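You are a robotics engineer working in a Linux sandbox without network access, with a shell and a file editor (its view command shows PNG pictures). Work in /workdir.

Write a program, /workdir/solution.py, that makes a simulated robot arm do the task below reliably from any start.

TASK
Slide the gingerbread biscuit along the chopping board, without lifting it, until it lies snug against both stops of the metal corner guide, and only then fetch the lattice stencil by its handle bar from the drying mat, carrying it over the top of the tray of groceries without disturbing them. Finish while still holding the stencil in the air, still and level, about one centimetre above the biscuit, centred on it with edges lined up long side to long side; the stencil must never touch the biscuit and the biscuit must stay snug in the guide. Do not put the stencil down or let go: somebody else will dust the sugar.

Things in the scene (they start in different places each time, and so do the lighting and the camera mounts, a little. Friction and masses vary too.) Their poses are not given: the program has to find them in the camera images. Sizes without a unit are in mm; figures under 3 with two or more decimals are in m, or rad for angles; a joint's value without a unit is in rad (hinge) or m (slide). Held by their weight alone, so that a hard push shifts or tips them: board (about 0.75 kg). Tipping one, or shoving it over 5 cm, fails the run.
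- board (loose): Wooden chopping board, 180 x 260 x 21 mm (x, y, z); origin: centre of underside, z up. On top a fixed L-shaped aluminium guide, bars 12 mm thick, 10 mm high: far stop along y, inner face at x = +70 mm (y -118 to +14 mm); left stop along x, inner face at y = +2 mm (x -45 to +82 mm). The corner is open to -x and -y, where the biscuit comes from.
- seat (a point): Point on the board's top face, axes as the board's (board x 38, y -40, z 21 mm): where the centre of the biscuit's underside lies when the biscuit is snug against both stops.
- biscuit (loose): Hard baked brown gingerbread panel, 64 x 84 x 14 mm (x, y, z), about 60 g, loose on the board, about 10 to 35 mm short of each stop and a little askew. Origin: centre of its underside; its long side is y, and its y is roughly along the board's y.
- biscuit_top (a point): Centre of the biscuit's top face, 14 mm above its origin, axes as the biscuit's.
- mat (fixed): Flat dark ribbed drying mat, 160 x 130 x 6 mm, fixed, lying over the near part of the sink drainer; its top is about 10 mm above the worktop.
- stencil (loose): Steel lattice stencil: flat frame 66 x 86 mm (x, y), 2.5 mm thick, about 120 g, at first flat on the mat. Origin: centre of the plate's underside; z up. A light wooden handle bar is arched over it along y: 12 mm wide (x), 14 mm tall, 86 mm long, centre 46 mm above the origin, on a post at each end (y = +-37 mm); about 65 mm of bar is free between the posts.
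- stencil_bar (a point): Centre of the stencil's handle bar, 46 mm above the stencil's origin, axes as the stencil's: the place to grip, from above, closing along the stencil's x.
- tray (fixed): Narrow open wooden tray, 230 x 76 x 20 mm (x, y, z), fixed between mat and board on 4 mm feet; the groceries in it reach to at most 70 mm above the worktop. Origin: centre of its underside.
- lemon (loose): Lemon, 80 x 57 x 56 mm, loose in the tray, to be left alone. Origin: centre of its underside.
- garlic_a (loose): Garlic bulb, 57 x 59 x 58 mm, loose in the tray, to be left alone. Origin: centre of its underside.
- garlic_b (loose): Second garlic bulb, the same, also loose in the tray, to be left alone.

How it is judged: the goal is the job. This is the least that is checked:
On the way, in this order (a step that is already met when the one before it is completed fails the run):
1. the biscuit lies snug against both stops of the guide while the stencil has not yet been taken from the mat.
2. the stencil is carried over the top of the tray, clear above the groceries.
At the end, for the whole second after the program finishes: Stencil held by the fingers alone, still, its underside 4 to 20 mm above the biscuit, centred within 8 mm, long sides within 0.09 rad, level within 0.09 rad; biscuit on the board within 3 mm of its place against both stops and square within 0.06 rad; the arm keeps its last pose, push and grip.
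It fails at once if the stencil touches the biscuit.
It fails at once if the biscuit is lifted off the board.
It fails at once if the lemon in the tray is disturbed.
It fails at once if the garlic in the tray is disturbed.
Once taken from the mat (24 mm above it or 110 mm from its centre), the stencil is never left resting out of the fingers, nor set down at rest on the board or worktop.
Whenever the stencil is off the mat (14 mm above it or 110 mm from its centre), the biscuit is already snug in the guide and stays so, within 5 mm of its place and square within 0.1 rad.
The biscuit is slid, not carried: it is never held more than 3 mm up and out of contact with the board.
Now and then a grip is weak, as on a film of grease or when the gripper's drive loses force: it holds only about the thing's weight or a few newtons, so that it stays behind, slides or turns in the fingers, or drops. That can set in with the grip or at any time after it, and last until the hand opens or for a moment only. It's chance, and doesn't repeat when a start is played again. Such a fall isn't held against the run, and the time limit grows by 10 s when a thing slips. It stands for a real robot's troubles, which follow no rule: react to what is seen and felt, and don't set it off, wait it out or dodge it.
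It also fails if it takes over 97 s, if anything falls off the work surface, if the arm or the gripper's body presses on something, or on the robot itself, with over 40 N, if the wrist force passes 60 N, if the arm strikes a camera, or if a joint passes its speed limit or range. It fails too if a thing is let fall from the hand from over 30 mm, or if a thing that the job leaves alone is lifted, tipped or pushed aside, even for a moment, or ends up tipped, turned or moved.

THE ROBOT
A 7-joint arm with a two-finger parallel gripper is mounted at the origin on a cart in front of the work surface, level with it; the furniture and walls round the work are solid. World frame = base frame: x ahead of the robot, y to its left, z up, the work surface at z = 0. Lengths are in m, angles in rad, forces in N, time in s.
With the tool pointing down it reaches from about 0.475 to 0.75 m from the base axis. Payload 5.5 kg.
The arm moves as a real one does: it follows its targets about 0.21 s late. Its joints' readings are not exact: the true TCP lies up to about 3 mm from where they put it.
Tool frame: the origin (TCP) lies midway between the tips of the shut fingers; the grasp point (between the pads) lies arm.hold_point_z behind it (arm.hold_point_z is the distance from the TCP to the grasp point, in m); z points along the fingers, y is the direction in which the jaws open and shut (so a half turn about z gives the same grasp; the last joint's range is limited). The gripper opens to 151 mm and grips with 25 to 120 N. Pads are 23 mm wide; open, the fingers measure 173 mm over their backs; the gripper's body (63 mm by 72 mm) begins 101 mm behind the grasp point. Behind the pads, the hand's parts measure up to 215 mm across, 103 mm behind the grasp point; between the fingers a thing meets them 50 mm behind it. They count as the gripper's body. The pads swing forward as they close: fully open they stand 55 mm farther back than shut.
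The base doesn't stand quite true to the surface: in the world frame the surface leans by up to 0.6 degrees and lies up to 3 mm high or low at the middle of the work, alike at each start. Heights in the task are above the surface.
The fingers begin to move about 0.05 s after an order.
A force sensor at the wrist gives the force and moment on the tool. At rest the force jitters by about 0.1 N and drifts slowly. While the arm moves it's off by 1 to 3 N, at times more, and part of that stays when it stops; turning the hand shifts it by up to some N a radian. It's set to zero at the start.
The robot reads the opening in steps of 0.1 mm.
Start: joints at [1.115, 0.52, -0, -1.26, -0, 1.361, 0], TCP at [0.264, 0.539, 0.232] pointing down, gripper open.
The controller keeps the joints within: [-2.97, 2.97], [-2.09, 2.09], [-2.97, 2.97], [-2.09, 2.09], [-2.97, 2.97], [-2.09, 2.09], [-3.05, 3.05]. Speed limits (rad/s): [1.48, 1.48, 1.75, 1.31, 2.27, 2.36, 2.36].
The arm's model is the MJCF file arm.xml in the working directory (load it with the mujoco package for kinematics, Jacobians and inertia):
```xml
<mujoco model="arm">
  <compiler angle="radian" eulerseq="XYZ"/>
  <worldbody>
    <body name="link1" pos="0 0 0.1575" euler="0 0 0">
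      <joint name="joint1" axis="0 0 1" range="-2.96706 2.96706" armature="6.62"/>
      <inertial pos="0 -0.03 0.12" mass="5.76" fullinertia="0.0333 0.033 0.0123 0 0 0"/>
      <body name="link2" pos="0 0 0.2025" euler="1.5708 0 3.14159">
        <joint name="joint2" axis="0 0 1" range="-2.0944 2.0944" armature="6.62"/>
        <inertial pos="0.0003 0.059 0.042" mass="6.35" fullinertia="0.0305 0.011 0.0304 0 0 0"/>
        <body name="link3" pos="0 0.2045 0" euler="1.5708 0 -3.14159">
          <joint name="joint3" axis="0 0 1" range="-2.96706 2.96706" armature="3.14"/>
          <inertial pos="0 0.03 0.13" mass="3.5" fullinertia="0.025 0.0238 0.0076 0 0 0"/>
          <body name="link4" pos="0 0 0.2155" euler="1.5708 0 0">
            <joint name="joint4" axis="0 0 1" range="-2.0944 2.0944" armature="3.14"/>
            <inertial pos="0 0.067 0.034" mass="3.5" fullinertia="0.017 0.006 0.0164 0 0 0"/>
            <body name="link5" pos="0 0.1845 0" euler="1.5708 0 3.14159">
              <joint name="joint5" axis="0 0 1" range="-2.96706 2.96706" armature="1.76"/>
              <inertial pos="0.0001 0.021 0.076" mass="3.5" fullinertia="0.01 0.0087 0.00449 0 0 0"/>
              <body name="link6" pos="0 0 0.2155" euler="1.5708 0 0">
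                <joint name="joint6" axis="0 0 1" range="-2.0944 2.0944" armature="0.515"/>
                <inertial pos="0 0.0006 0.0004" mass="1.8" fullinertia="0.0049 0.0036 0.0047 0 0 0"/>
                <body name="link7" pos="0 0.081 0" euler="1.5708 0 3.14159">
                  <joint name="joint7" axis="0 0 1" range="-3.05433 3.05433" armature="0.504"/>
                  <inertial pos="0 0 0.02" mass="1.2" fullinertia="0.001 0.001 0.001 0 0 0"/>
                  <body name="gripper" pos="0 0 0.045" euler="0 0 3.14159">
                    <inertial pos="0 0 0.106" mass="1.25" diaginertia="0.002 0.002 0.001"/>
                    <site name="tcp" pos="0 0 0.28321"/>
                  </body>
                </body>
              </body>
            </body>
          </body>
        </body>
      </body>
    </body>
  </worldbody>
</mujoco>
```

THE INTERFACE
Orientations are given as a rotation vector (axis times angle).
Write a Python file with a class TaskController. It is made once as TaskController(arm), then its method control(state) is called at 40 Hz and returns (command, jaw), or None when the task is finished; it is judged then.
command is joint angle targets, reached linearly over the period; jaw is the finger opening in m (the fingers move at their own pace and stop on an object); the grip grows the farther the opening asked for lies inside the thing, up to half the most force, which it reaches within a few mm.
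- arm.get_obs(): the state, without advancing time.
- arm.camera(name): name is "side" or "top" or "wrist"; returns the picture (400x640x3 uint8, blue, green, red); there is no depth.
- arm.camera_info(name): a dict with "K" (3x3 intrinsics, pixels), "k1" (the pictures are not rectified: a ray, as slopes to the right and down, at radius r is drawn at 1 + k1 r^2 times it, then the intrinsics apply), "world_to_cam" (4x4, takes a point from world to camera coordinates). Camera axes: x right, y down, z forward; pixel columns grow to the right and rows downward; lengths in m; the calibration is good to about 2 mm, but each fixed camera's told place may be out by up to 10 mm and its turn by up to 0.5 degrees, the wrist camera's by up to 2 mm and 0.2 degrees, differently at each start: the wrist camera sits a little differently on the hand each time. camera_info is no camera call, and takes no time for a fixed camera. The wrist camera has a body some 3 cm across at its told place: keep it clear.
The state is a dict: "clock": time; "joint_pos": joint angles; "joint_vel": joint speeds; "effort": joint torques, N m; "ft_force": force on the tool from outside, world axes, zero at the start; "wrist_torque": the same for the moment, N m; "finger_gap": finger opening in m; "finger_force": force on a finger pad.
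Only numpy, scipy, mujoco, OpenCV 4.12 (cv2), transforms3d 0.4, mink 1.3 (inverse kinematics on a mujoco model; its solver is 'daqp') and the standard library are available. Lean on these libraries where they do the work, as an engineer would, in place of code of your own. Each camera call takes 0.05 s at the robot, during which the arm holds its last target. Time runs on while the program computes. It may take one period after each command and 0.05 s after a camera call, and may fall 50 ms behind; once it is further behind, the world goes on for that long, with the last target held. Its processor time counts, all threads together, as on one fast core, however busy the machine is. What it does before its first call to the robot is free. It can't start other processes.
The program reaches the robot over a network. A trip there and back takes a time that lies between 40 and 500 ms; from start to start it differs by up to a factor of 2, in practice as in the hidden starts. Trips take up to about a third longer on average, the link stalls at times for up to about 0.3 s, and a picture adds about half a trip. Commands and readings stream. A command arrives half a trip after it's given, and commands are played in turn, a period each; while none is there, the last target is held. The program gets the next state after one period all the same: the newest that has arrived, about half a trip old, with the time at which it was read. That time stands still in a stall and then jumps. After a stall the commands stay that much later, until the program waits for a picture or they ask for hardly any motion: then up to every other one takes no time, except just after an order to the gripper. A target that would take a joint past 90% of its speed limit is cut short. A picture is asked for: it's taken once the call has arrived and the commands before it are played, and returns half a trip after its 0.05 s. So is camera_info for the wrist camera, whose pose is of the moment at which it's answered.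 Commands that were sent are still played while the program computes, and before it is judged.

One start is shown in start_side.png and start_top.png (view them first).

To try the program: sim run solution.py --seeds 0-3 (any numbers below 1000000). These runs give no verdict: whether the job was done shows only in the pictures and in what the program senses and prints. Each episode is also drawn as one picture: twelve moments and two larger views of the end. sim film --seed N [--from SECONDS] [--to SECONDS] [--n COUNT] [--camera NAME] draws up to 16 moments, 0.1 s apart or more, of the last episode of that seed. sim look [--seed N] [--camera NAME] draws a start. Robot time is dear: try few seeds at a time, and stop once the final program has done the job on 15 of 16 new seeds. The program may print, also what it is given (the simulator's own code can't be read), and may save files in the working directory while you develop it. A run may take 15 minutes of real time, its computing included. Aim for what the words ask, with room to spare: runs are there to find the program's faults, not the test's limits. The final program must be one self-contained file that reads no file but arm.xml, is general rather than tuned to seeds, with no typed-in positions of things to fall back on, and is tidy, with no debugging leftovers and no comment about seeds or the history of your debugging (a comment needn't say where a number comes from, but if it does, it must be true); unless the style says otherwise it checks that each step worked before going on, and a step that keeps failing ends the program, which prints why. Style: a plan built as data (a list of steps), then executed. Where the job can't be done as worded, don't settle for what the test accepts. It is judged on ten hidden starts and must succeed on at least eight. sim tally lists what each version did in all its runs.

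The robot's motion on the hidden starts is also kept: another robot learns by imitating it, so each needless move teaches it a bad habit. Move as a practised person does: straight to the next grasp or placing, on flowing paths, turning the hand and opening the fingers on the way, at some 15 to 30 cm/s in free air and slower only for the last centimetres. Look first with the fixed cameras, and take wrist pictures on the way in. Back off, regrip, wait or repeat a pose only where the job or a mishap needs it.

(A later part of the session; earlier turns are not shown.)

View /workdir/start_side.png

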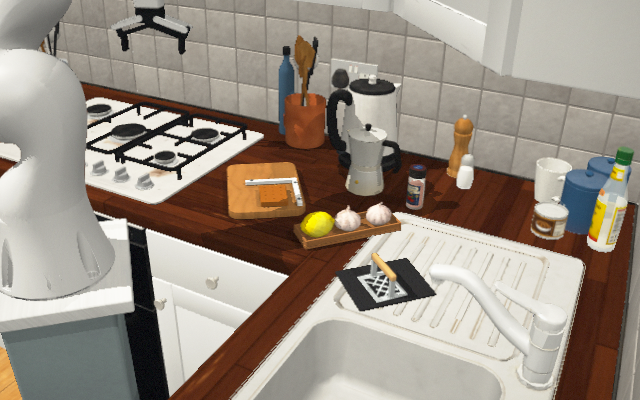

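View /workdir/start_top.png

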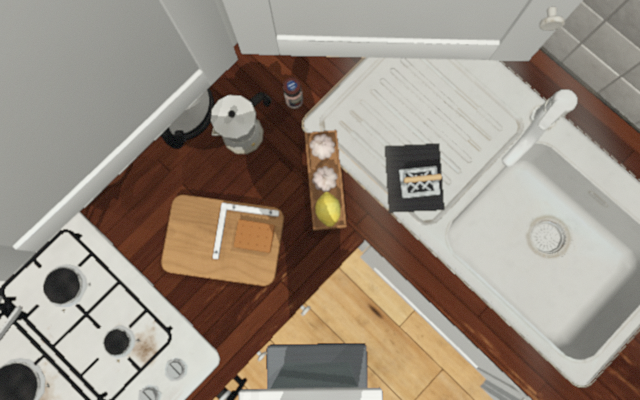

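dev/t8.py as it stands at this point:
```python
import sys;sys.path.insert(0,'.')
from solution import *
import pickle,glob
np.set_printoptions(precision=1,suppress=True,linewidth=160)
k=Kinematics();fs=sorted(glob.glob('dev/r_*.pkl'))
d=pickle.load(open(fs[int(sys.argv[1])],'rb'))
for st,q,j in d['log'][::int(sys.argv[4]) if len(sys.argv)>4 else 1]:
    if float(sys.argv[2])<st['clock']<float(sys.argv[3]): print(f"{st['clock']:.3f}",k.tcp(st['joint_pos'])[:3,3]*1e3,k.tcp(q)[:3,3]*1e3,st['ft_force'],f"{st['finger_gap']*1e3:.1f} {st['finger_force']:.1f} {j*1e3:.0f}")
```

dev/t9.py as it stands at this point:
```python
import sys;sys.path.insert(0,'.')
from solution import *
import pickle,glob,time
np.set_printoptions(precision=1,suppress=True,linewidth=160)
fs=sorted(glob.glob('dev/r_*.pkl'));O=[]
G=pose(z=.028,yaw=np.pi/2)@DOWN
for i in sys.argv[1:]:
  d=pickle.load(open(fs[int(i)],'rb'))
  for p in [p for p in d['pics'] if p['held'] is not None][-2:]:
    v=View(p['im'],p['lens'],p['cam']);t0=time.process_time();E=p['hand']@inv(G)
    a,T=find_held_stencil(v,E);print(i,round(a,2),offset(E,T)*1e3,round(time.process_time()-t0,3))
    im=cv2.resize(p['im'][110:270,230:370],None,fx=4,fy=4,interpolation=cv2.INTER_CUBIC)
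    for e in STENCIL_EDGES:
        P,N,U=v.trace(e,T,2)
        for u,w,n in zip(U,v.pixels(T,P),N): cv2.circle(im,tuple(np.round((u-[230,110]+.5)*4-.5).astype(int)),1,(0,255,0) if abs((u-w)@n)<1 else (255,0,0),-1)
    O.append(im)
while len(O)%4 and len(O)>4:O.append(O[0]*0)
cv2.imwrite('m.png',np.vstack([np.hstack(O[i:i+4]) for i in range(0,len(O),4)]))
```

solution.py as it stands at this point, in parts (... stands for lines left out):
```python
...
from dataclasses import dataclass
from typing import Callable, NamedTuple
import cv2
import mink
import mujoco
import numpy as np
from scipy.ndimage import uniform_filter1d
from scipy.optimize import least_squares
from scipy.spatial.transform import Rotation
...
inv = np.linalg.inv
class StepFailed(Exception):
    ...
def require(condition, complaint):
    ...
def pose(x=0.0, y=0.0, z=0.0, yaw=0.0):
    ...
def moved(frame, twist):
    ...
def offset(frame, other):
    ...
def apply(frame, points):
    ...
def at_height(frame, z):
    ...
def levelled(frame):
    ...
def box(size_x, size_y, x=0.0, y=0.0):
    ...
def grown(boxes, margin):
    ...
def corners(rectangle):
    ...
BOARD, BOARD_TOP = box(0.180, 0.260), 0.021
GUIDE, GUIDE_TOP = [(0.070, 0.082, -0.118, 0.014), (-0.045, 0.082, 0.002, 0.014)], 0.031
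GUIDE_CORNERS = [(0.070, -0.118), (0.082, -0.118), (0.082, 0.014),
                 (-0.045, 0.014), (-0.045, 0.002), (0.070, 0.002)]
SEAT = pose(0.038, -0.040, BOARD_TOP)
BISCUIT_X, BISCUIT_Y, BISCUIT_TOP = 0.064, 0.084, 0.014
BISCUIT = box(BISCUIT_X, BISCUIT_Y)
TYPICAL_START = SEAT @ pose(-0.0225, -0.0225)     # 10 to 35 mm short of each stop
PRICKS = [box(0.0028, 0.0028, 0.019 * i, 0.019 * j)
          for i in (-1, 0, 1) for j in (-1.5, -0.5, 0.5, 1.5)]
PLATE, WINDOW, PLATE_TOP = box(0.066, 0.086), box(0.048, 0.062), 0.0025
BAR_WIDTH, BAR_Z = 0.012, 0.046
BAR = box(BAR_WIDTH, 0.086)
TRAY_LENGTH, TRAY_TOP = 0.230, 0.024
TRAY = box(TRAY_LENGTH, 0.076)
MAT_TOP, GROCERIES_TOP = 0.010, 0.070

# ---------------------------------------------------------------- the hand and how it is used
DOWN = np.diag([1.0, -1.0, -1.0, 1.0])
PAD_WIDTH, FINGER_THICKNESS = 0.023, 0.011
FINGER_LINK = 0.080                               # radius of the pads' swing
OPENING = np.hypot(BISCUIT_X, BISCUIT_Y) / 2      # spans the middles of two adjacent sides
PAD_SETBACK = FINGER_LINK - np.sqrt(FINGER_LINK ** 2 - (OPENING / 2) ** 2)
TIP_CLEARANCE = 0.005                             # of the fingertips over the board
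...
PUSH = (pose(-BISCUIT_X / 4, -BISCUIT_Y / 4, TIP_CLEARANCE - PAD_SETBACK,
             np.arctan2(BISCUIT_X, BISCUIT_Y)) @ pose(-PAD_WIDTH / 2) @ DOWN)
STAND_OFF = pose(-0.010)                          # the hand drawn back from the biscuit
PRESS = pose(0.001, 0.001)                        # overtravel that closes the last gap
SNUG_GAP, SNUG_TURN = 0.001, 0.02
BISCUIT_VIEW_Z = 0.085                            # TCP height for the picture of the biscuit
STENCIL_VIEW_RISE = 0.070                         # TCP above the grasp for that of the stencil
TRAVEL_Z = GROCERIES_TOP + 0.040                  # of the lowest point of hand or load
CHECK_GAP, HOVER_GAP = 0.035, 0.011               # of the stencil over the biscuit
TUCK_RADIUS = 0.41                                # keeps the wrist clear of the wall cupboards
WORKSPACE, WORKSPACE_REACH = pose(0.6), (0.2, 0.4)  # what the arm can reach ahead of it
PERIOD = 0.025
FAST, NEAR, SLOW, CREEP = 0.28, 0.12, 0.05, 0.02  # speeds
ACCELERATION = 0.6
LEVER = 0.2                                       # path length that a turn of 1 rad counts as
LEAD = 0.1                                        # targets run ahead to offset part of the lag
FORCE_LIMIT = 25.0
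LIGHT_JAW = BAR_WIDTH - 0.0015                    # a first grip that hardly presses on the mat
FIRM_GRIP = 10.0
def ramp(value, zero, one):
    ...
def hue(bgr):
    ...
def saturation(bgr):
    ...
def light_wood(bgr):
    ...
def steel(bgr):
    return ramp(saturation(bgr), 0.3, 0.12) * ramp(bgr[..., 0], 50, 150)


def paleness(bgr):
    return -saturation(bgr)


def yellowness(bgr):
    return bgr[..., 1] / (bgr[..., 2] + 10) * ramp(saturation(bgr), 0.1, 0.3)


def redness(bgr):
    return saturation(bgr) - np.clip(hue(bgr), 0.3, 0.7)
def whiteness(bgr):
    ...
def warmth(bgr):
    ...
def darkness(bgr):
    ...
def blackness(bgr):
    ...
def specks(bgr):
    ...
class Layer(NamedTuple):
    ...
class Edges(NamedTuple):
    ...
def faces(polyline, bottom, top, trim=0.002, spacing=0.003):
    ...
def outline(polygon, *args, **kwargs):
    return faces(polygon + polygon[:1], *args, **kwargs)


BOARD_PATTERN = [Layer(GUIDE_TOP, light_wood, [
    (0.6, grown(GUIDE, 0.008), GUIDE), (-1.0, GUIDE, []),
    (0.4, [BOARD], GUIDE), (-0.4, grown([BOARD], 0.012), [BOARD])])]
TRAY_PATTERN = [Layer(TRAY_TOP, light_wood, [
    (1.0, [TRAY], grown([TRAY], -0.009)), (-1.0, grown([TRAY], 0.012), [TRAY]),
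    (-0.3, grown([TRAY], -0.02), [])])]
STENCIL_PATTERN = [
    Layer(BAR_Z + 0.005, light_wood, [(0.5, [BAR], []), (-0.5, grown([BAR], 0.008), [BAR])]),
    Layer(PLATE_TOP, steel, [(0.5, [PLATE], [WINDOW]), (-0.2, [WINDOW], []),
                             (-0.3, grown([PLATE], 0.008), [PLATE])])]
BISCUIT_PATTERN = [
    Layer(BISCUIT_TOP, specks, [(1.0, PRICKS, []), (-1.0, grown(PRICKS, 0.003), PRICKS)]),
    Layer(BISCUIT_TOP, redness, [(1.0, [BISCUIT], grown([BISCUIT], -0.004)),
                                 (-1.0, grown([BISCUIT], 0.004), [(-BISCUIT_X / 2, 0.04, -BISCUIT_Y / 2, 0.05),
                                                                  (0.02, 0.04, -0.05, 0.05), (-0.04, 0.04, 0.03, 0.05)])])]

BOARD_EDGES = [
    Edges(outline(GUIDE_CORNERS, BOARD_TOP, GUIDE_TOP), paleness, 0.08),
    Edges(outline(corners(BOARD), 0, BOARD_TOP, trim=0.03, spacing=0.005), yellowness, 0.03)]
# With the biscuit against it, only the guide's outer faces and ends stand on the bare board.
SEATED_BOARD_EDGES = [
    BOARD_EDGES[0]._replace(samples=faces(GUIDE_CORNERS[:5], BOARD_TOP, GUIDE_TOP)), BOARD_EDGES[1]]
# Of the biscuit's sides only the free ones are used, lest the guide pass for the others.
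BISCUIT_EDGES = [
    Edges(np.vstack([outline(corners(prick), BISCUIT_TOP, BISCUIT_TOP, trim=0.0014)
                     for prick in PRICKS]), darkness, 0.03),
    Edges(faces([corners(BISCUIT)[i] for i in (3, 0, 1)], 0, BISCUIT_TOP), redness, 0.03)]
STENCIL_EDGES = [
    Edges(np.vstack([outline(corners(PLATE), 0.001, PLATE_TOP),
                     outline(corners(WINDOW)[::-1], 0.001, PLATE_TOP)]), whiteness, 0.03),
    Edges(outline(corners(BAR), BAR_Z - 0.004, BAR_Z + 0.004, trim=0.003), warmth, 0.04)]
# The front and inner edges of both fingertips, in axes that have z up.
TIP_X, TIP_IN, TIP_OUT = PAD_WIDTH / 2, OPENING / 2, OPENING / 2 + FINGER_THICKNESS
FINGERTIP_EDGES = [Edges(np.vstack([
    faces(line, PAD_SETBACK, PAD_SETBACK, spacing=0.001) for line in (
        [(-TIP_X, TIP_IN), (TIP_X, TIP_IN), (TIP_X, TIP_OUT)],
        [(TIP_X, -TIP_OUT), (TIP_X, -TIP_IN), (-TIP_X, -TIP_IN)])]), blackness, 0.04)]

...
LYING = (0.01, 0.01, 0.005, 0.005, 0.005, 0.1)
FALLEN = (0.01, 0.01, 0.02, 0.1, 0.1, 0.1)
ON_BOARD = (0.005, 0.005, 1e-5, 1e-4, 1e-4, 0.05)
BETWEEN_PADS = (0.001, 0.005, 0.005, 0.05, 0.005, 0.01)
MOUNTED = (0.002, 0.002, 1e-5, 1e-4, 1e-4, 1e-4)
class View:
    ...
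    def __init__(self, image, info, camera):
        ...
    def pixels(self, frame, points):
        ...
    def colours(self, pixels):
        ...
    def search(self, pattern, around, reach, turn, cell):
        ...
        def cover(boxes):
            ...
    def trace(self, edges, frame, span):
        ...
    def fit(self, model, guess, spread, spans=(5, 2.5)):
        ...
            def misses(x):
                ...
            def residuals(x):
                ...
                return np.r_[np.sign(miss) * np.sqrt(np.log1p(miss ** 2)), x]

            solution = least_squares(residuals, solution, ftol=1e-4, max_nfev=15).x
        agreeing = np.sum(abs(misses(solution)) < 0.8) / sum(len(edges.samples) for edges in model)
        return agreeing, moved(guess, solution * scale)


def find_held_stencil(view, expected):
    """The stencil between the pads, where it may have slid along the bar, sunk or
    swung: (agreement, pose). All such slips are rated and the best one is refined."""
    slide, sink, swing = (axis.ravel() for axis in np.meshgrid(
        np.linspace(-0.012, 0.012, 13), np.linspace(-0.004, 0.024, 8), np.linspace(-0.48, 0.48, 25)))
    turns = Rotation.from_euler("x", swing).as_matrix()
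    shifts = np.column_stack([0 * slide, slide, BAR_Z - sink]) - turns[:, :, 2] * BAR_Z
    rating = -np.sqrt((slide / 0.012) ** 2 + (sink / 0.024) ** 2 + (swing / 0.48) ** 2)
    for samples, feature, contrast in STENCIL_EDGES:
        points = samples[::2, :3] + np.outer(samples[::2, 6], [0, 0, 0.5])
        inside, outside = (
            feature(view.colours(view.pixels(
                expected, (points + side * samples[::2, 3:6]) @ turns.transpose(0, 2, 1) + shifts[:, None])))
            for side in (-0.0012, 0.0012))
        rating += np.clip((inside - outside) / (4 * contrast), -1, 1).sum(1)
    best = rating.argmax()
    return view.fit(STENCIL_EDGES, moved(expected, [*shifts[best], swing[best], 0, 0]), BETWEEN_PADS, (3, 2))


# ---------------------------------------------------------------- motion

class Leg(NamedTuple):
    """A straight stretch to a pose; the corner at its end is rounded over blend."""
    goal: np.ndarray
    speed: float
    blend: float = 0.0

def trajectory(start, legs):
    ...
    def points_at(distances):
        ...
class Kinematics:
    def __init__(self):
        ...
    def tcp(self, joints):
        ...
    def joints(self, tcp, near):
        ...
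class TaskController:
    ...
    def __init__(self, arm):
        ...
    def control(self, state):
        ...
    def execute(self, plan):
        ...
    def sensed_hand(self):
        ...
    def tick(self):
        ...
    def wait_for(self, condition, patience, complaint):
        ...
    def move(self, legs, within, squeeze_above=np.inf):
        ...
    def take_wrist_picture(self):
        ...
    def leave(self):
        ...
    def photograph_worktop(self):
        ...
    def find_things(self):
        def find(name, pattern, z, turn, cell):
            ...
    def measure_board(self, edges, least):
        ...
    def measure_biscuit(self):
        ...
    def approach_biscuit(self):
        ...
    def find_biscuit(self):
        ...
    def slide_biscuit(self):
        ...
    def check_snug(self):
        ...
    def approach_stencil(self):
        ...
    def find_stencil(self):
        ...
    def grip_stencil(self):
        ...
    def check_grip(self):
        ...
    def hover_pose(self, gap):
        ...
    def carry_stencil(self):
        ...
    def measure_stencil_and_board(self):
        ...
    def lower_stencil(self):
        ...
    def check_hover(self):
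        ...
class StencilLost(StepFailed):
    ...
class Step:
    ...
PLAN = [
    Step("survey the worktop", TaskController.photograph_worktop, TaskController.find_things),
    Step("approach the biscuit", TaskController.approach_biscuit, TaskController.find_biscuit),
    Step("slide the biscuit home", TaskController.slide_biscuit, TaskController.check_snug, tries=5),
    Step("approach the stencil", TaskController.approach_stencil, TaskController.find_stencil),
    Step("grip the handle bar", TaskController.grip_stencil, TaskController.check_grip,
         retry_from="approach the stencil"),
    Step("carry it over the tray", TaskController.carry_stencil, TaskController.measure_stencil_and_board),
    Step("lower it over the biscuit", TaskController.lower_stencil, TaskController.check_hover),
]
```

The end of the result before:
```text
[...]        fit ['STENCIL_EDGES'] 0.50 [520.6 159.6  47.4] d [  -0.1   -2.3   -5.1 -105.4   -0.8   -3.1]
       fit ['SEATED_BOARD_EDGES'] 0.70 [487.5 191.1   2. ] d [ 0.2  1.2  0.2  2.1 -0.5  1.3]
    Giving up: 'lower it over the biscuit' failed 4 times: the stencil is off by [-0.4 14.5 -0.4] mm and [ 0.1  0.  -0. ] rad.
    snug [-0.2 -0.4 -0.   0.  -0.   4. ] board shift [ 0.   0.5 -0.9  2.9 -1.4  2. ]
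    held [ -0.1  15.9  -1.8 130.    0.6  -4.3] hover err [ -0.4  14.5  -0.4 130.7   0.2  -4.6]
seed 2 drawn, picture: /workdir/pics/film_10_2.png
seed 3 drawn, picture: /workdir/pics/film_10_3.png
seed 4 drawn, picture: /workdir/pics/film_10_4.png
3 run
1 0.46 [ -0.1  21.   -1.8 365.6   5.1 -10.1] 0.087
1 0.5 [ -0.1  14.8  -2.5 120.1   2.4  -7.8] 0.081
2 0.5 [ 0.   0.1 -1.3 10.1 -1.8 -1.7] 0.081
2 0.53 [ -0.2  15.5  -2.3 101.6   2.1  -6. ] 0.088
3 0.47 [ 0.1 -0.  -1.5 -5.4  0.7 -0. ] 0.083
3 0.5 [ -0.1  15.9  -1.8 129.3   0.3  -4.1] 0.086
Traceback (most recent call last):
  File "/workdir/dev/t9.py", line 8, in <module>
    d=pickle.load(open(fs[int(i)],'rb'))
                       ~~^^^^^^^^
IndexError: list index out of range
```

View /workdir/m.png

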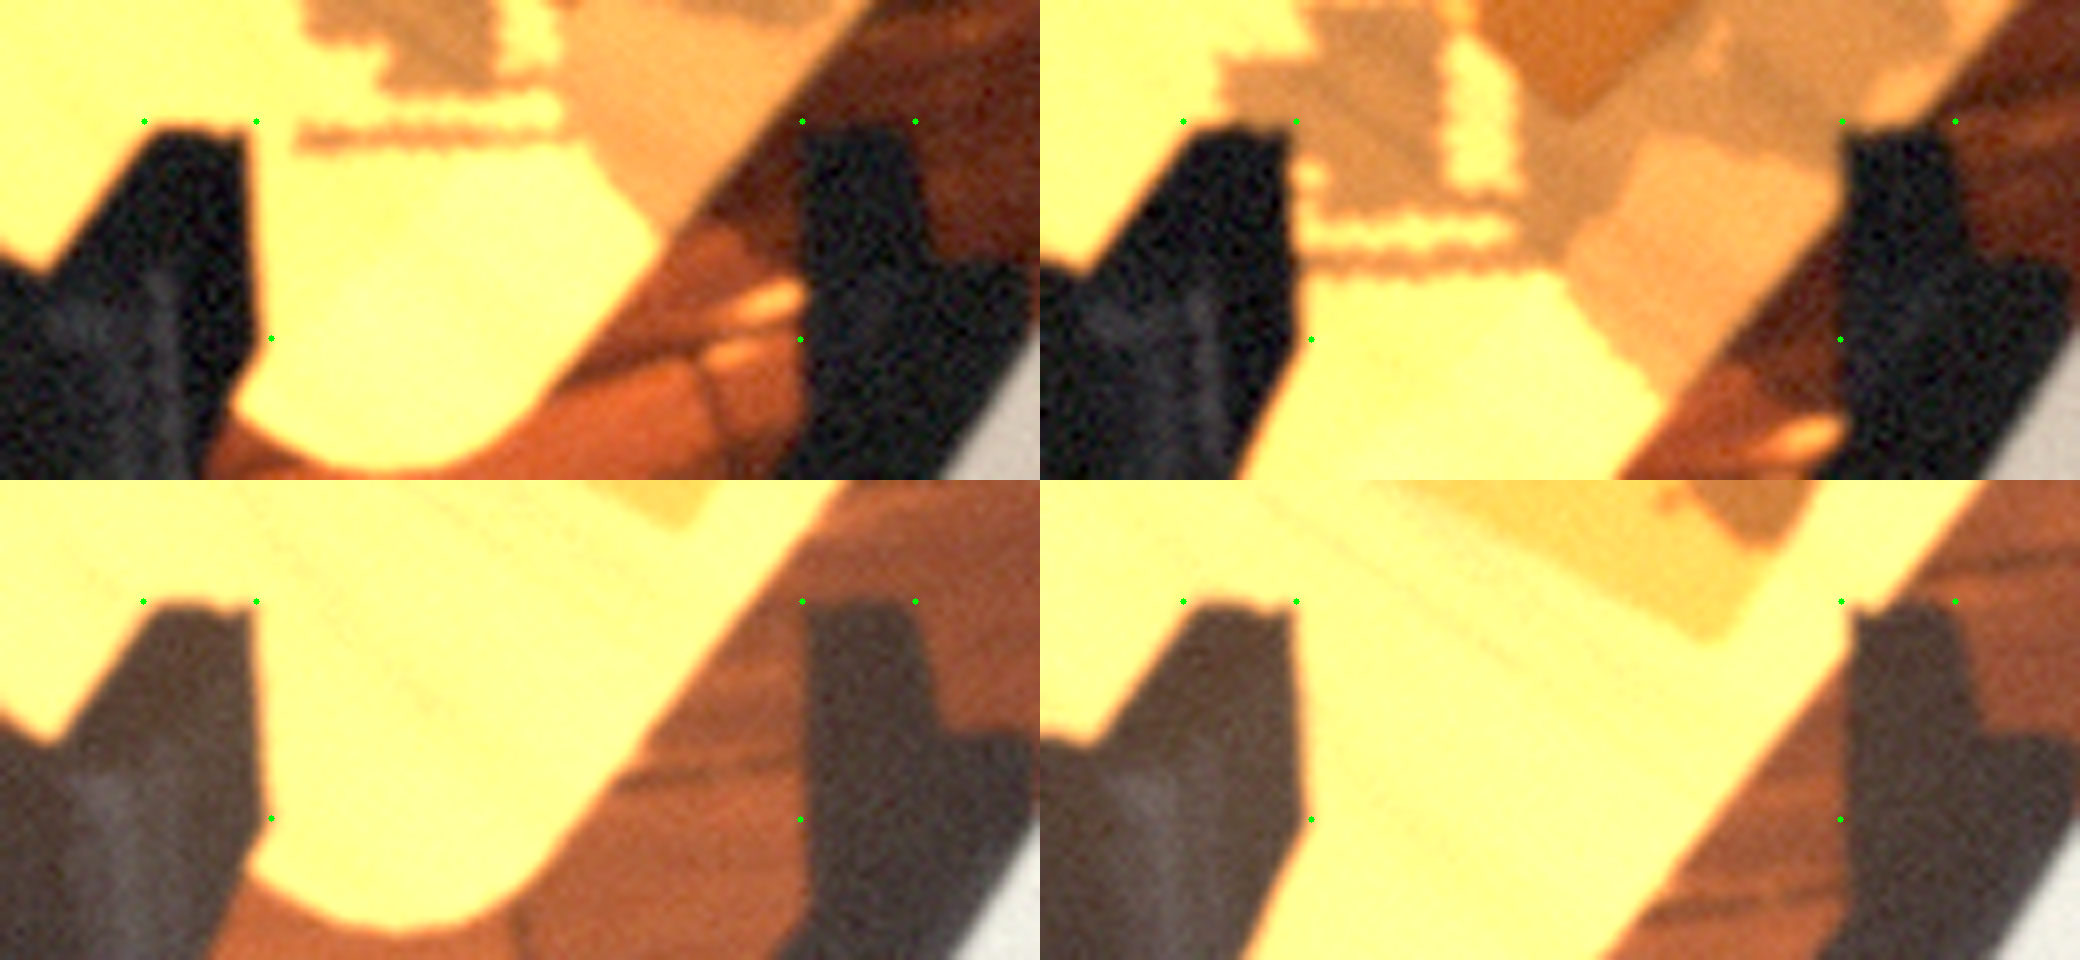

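```bash
cd /workdir; python dev/t9.py 1 2 3; python dev/t8.py 3 10.2 11.9 2
```

View /workdir/m.png

```text
1 0.46 [ -0.1  21.   -1.8 365.6   5.1 -10.1] 0.121
1 0.5 [ -0.1  14.8  -2.5 120.1   2.4  -7.8] 0.117
2 0.5 [ 0.   0.1 -1.3 10.1 -1.8 -1.7] 0.113
2 0.53 [ -0.2  15.5  -2.3 101.6   2.1  -6. ] 0.115
3 0.47 [ 0.1 -0.  -1.5 -5.4  0.7 -0. ] 0.116
3 0.5 [ -0.1  15.9  -1.8 129.3   0.3  -4.1] 0.116
10.233 [ 623.4 -229.4   44.2] [ 623.7 -229.4   39.7] [ 0.7  0.1 -0.6] 52.8 0.0 10
10.283 [ 623.4 -229.4   42.6] [ 623.7 -229.4   39.7] [ 0.5 -0.6 -0.5] 52.8 0.0 10
10.333 [ 623.5 -229.4   41.6] [ 623.7 -229.4   39.7] [ 0.3 -0.7 -0.4] 52.8 0.0 10
10.367 [ 623.5 -229.4   41.1] [ 623.7 -229.4   39.7] [ 0.5 -0.6 -0.4] 51.4 0.0 10
10.433 [ 623.6 -229.4   40.5] [ 623.7 -229.4   39.7] [ 0.3 -0.6 -0.2] 41.2 0.0 10
10.483 [ 623.6 -229.4   40.2] [ 623.7 -229.4   39.7] [ 0.4 -0.6 -0. ] 33.1 0.0 10
10.508 [ 623.6 -229.4   40.1] [ 623.7 -229.4   39.7] [ 0.3 -0.6 -0.1] 29.1 0.0 10
10.583 [ 623.6 -229.4   39.9] [ 623.7 -229.4   39.7] [ 0.5 -0.6 -0. ] 17.2 0.0 10
10.633 [ 623.8 -229.4   39.9] [ 623.7 -229.4   40.2] [-1.2  0.2  7.3] 11.2 15.7 10
10.667 [ 623.8 -229.4   40. ] [ 623.7 -229.4   41.2] [-0.3 -0.1  4.3] 11.1 19.3 10
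10.725 [ 623.8 -229.4   39.9] [ 623.7 -229.4   44.1] [-0.5 -0.1  5.8] 11.1 19.6 10
10.783 [ 623.8 -229.4   39.9] [ 623.7 -229.4   48.9] [-0.5 -0.1  6. ] 11.1 19.6 10
10.833 [ 623.8 -229.4   39.9] [ 623.7 -229.4   55.8] [ 0.4 -0.4  2.1] 11.1 19.3 0
10.875 [ 623.7 -229.4   40. ] [ 623.7 -229.4   64. ] [ 0.6 -0.7 -1.4] 11.1 18.8 0
10.908 [ 623.6 -229.4   40.2] [ 623.7 -229.4   73.8] [ 0.4 -0.5 -1.9] 11.1 18.8 0
10.983 [ 623.5 -229.4   42. ] [ 623.7 -229.2   85. ] [ 1.1 -0.2 -2.3] 11.5 10.3 0
11.033 [ 623.5 -229.3   44.6] [ 623.3 -227.5   97.4] [ 0.7 -0.4 -1.7] 11.5 9.1 0
11.083 [ 623.5 -229.3   48.6] [ 622.6 -224.1  108.5] [ 0.4 -0.2 -1.7] 11.5 8.0 0
11.125 [ 623.5 -229.3   53. ] [ 621.7 -219.7  116.8] [-0.  -0.5 -1.5] 11.5 7.1 0
11.183 [ 623.5 -229.3   60.9] [ 620.7 -215.   122.7] [-0.2 -1.4 -2.3] 11.5 5.7 0
11.233 [ 623.6 -229.2   69.3] [ 619.5 -209.6  127.4] [ 0.5 -1.  -0.9] 7.4 0.0 0
11.283 [ 623.6 -228.5   78.8] [ 619.2 -210.1  127. ] [ 0.5 -1.7 -0.3] 0.4 0.0 53
11.333 [ 623.4 -226.9   88.6] [ 618.5 -211.4  125.8] [ 0.2 -1.8 -0.2] 0.0 0.0 53
11.383 [ 623.  -224.5   97.9] [ 617.  -214.1  123.3] [-0.4 -0.5  0.8] 0.0 0.0 53
11.433 [ 622.4 -221.3  106.2] [ 614.7 -218.2  119.7] [ 0.5 -0.4  1.1] 0.6 0.0 53
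11.483 [ 621.7 -218.   112.9] [ 611.9 -223.1  115.2] [1.3 0.7 1. ] 7.7 0.0 53
11.533 [ 621.1 -215.5  117.6] [ 609.5 -227.4  111.3] [0.7 1.1 1.4] 15.7 0.0 53
11.567 [ 620.5 -214.6  119.6] [ 608.7 -228.8  110. ] [0.7 0.6 1.5] 20.9 0.0 53
11.633 [ 619.1 -214.5  121.3] [ 608.7 -228.8  110. ] [1.2 0.6 1.1] 31.6 0.0 53
11.658 [ 618.4 -214.9  121.1] [ 608.7 -228.8  110. ] [1.3 1.2 1.2] 35.7 0.0 53
11.717 [ 616.4 -217.3  119.6] [ 608.7 -228.8  110. ] [1.2 0.7 0.8] 44.9 0.0 53
11.783 [ 613.7 -221.1  116.6] [ 608.7 -228.8  110. ] [ 0.5 -1.  -0.3] 52.5 0.0 53
11.833 [ 612.1 -223.5  114.5] [ 608.7 -228.8  110. ] [-0.2 -1.3 -0.5] 52.8 0.0 53
11.883 [ 610.9 -225.3  113.1] [ 608.7 -228.8  110. ] [-0.5 -1.2  0. ] 52.8 0.0 53
```

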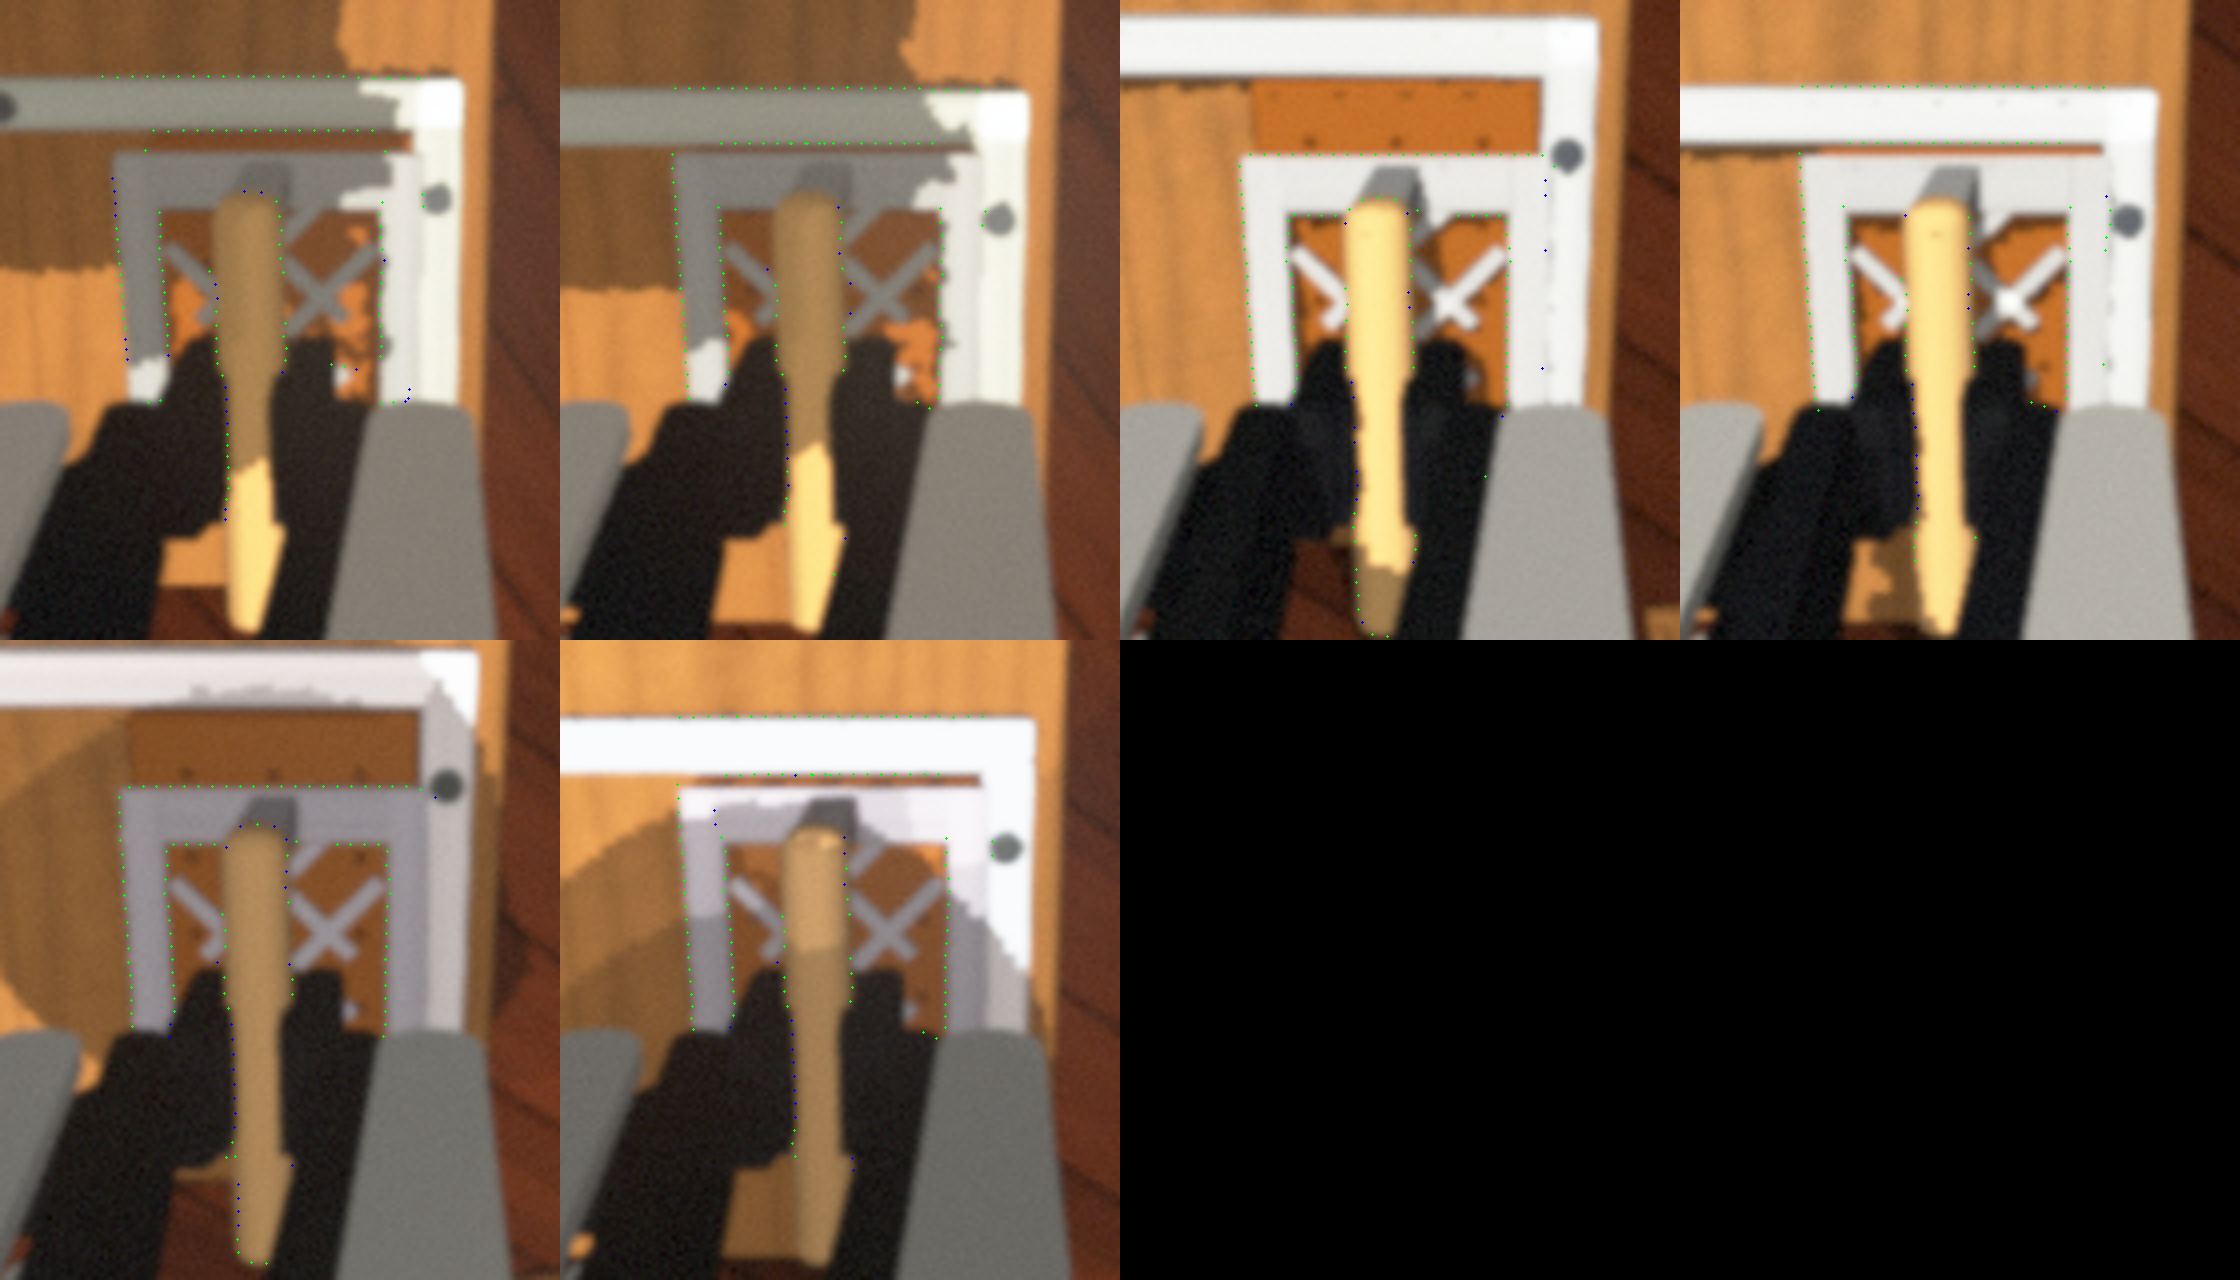

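```bash
cd /workdir; python - <<'E'
s=open('solution.py').read()
a=s.index("def find_held_stencil");b=s.index("# ---------------------------------------------------------------- motion")
s=s[:a]+'''def find_held_stencil(view, expected):
    """The stencil between the pads, where it may have slid along the bar, sunk or
    swung: (agreement, pose). All such slips are rated by the steel and the holes
    beside the bar's near half, and by its end; the best is refined on the edges."""
    x, y = (axis.ravel() for axis in np.meshgrid(np.arange(0.013, 0.032, 0.002), np.arange(0.008, 0.043, 0.002)))
    on_steel = (x > WINDOW[1]) | (y > WINDOW[3]) | ((abs(x - y) < STRUT_HALF * 2 ** 0.5) & (y < STRUT_END))
    weights = np.tile(np.where(on_steel, 1 / on_steel.sum(), -1 / (~on_steel).sum()), 2)
    points = np.column_stack([np.r_[x, -x], np.r_[y, y], np.full(2 * len(x), PLATE_TOP)])
    points = np.vstack([points, [[0, BAR[3] + side, BAR_UNDERSIDE] for side in (-0.002, 0.002)]])
    weights = np.r_[weights, -0.2, 0.2]

    slide, sink, swing = (axis.ravel() for axis in np.meshgrid(
        np.linspace(-0.012, 0.012, 13), np.linspace(-0.004, 0.024, 8), np.linspace(-0.3, 0.3, 15)))
    turns = Rotation.from_euler("x", swing).as_matrix()
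    shifts = np.column_stack([0 * slide, slide, BAR_Z - sink]) - turns[:, :, 2] * BAR_Z
    seen = view.colours(view.pixels(expected, points @ turns.transpose(0, 2, 1) + shifts[:, None]))
    best = np.argmax(bare_metal(seen) @ weights - 0.2 * abs(swing))
    guess = moved(expected, [*shifts[best], swing[best], 0, 0])
    return view.fit(HELD_STENCIL_EDGES, guess, BETWEEN_PADS, spans=(3, 2))


'''+s[b:]
s=s.replace('''def yellowness(''','''def bare_metal(bgr):
    """Grey as against wood, biscuit or the black fingers, even in shadow."""
    return ramp(saturation(bgr), 0.5, 0.1) * ramp(bgr[..., 0], 30, 60)


def yellowness(''')
s=s.replace("BAR_WIDTH, BAR_Z = 0.012, 0.046","STRUT_HALF, STRUT_END = 0.00175, 0.0225           # the lattice's two long diagonals\nBAR_WIDTH, BAR_Z, BAR_UNDERSIDE = 0.012, 0.046, 0.039")
s=s.replace('''# The front and inner edges''','''# In the hand, only the half nearer the camera shows, on both sides of the bar.
HELD_LINES = [[(PLATE[1], 0), (PLATE[1], PLATE[3]), (0.008, PLATE[3])],
              [(0.012, WINDOW[3]), (WINDOW[1], WINDOW[3]), (WINDOW[1], 0)],
              [(0.012 + STRUT_HALF / 2 ** 0.5, 0.012 - STRUT_HALF / 2 ** 0.5),
               (STRUT_END + STRUT_HALF / 2 ** 0.5, STRUT_END - STRUT_HALF / 2 ** 0.5)],
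              [(STRUT_END - STRUT_HALF / 2 ** 0.5, STRUT_END + STRUT_HALF / 2 ** 0.5),
               (0.012 - STRUT_HALF / 2 ** 0.5, 0.012 + STRUT_HALF / 2 ** 0.5)]]
HELD_STENCIL_EDGES = [
    Edges(np.vstack([faces(side, 0, PLATE_TOP, spacing=0.002) for line in HELD_LINES
                     for side in (line, [(-x, y) for x, y in line[::-1]])]), bare_metal, 0.15),
    Edges(faces([(0.002, BAR[3]), (-0.002, BAR[3])], BAR_UNDERSIDE, BAR_Z, trim=0, spacing=0.0005),
          saturation, 0.08)]
# The front and inner edges''')
open('solution.py','w').write(s)
t=open('dev/t9.py').read()
t=t.replace("in STENCIL_EDGES","in HELD_STENCIL_EDGES").replace("    im=cv2.resize","""    for tw in ([0,.006,.012,0,0,0],[0,0,.02,.15,0,0],[0,-.005,.005,-.2,0,0]):
        E2=E@pose(z=.046)@inv(moved(np.eye(4),np.array(tw)*[1,1,-1,1,1,1]))@pose(z=-.046);a2,T2=find_held_stencil(v,E2);print('      ',round(a2,2),offset(E,T2)*1e3)
    im=cv2.resize""").replace(",1,(0,255,0)",",2,(0,255,0)")
open('dev/t9.py','w').write(t)
E
python dev/t9.py 1 2 3
```

View /workdir/m.png

```text
1 0.82 [-0.2 -0.3 -3.5 15.8 -0.4 -0.9] 0.183
       0.82 [-0.2 -0.3 -3.5 15.8 -0.4 -0.9]
       0.73 [  -0.2   -0.2    1.7 -250.3    1.1    3.1]
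       0.81 [-0.2 -0.3 -3.4 13.5 -0.4 -0.9]
1 0.84 [-0.3 -0.5 -3.3  9.5 -0.2 -0.6] 0.344
       0.84 [-0.3 -0.5 -3.3  9.5 -0.2 -0.6]
       0.84 [-0.3 -0.5 -3.2  6.8 -0.3 -0.6]
       0.84 [-0.3 -0.5 -3.2  7.4 -0.3 -0.7]
2 0.82 [ 0.2 -0.3 -1.2  8.3  0.1 -0.3] 0.341
       0.82 [ 0.2 -0.3 -1.2  8.3  0.1 -0.3]
       0.82 [ 0.2 -0.3 -1.2  7.1  0.  -0.2]
       0.82 [ 0.2 -0.3 -1.2  7.9  0.1 -0.3]
2 0.82 [ 0.2 -0.3 -0.9  6.4  0.1 -0.9] 0.39
       0.82 [ 0.2 -0.3 -0.9  6.4  0.1 -0.9]
       0.82 [ 0.2 -0.3 -0.8  5.7  0.1 -0.8]
       0.82 [ 0.2 -0.3 -0.9  6.2  0.1 -0.9]
3 0.85 [ 0.  -0.  -1.4  6.   0.5  0.7] 0.356
       0.85 [ 0.  -0.  -1.4  6.   0.5  0.7]
       0.85 [ 0.  -0.  -1.3  5.5  0.5  0.7]
       0.85 [ 0.  -0.  -1.3  4.1  0.5  0.9]
3 0.83 [ 0.   0.  -1.3  5.5 -0.  -0.2] 0.382
       0.83 [ 0.   0.  -1.3  5.5 -0.  -0.2]
       0.83 [ 0.   0.  -1.2  4.3 -0.1 -0.3]
       0.83 [ 0.   0.  -1.2  4.6 -0.1 -0.1]
```

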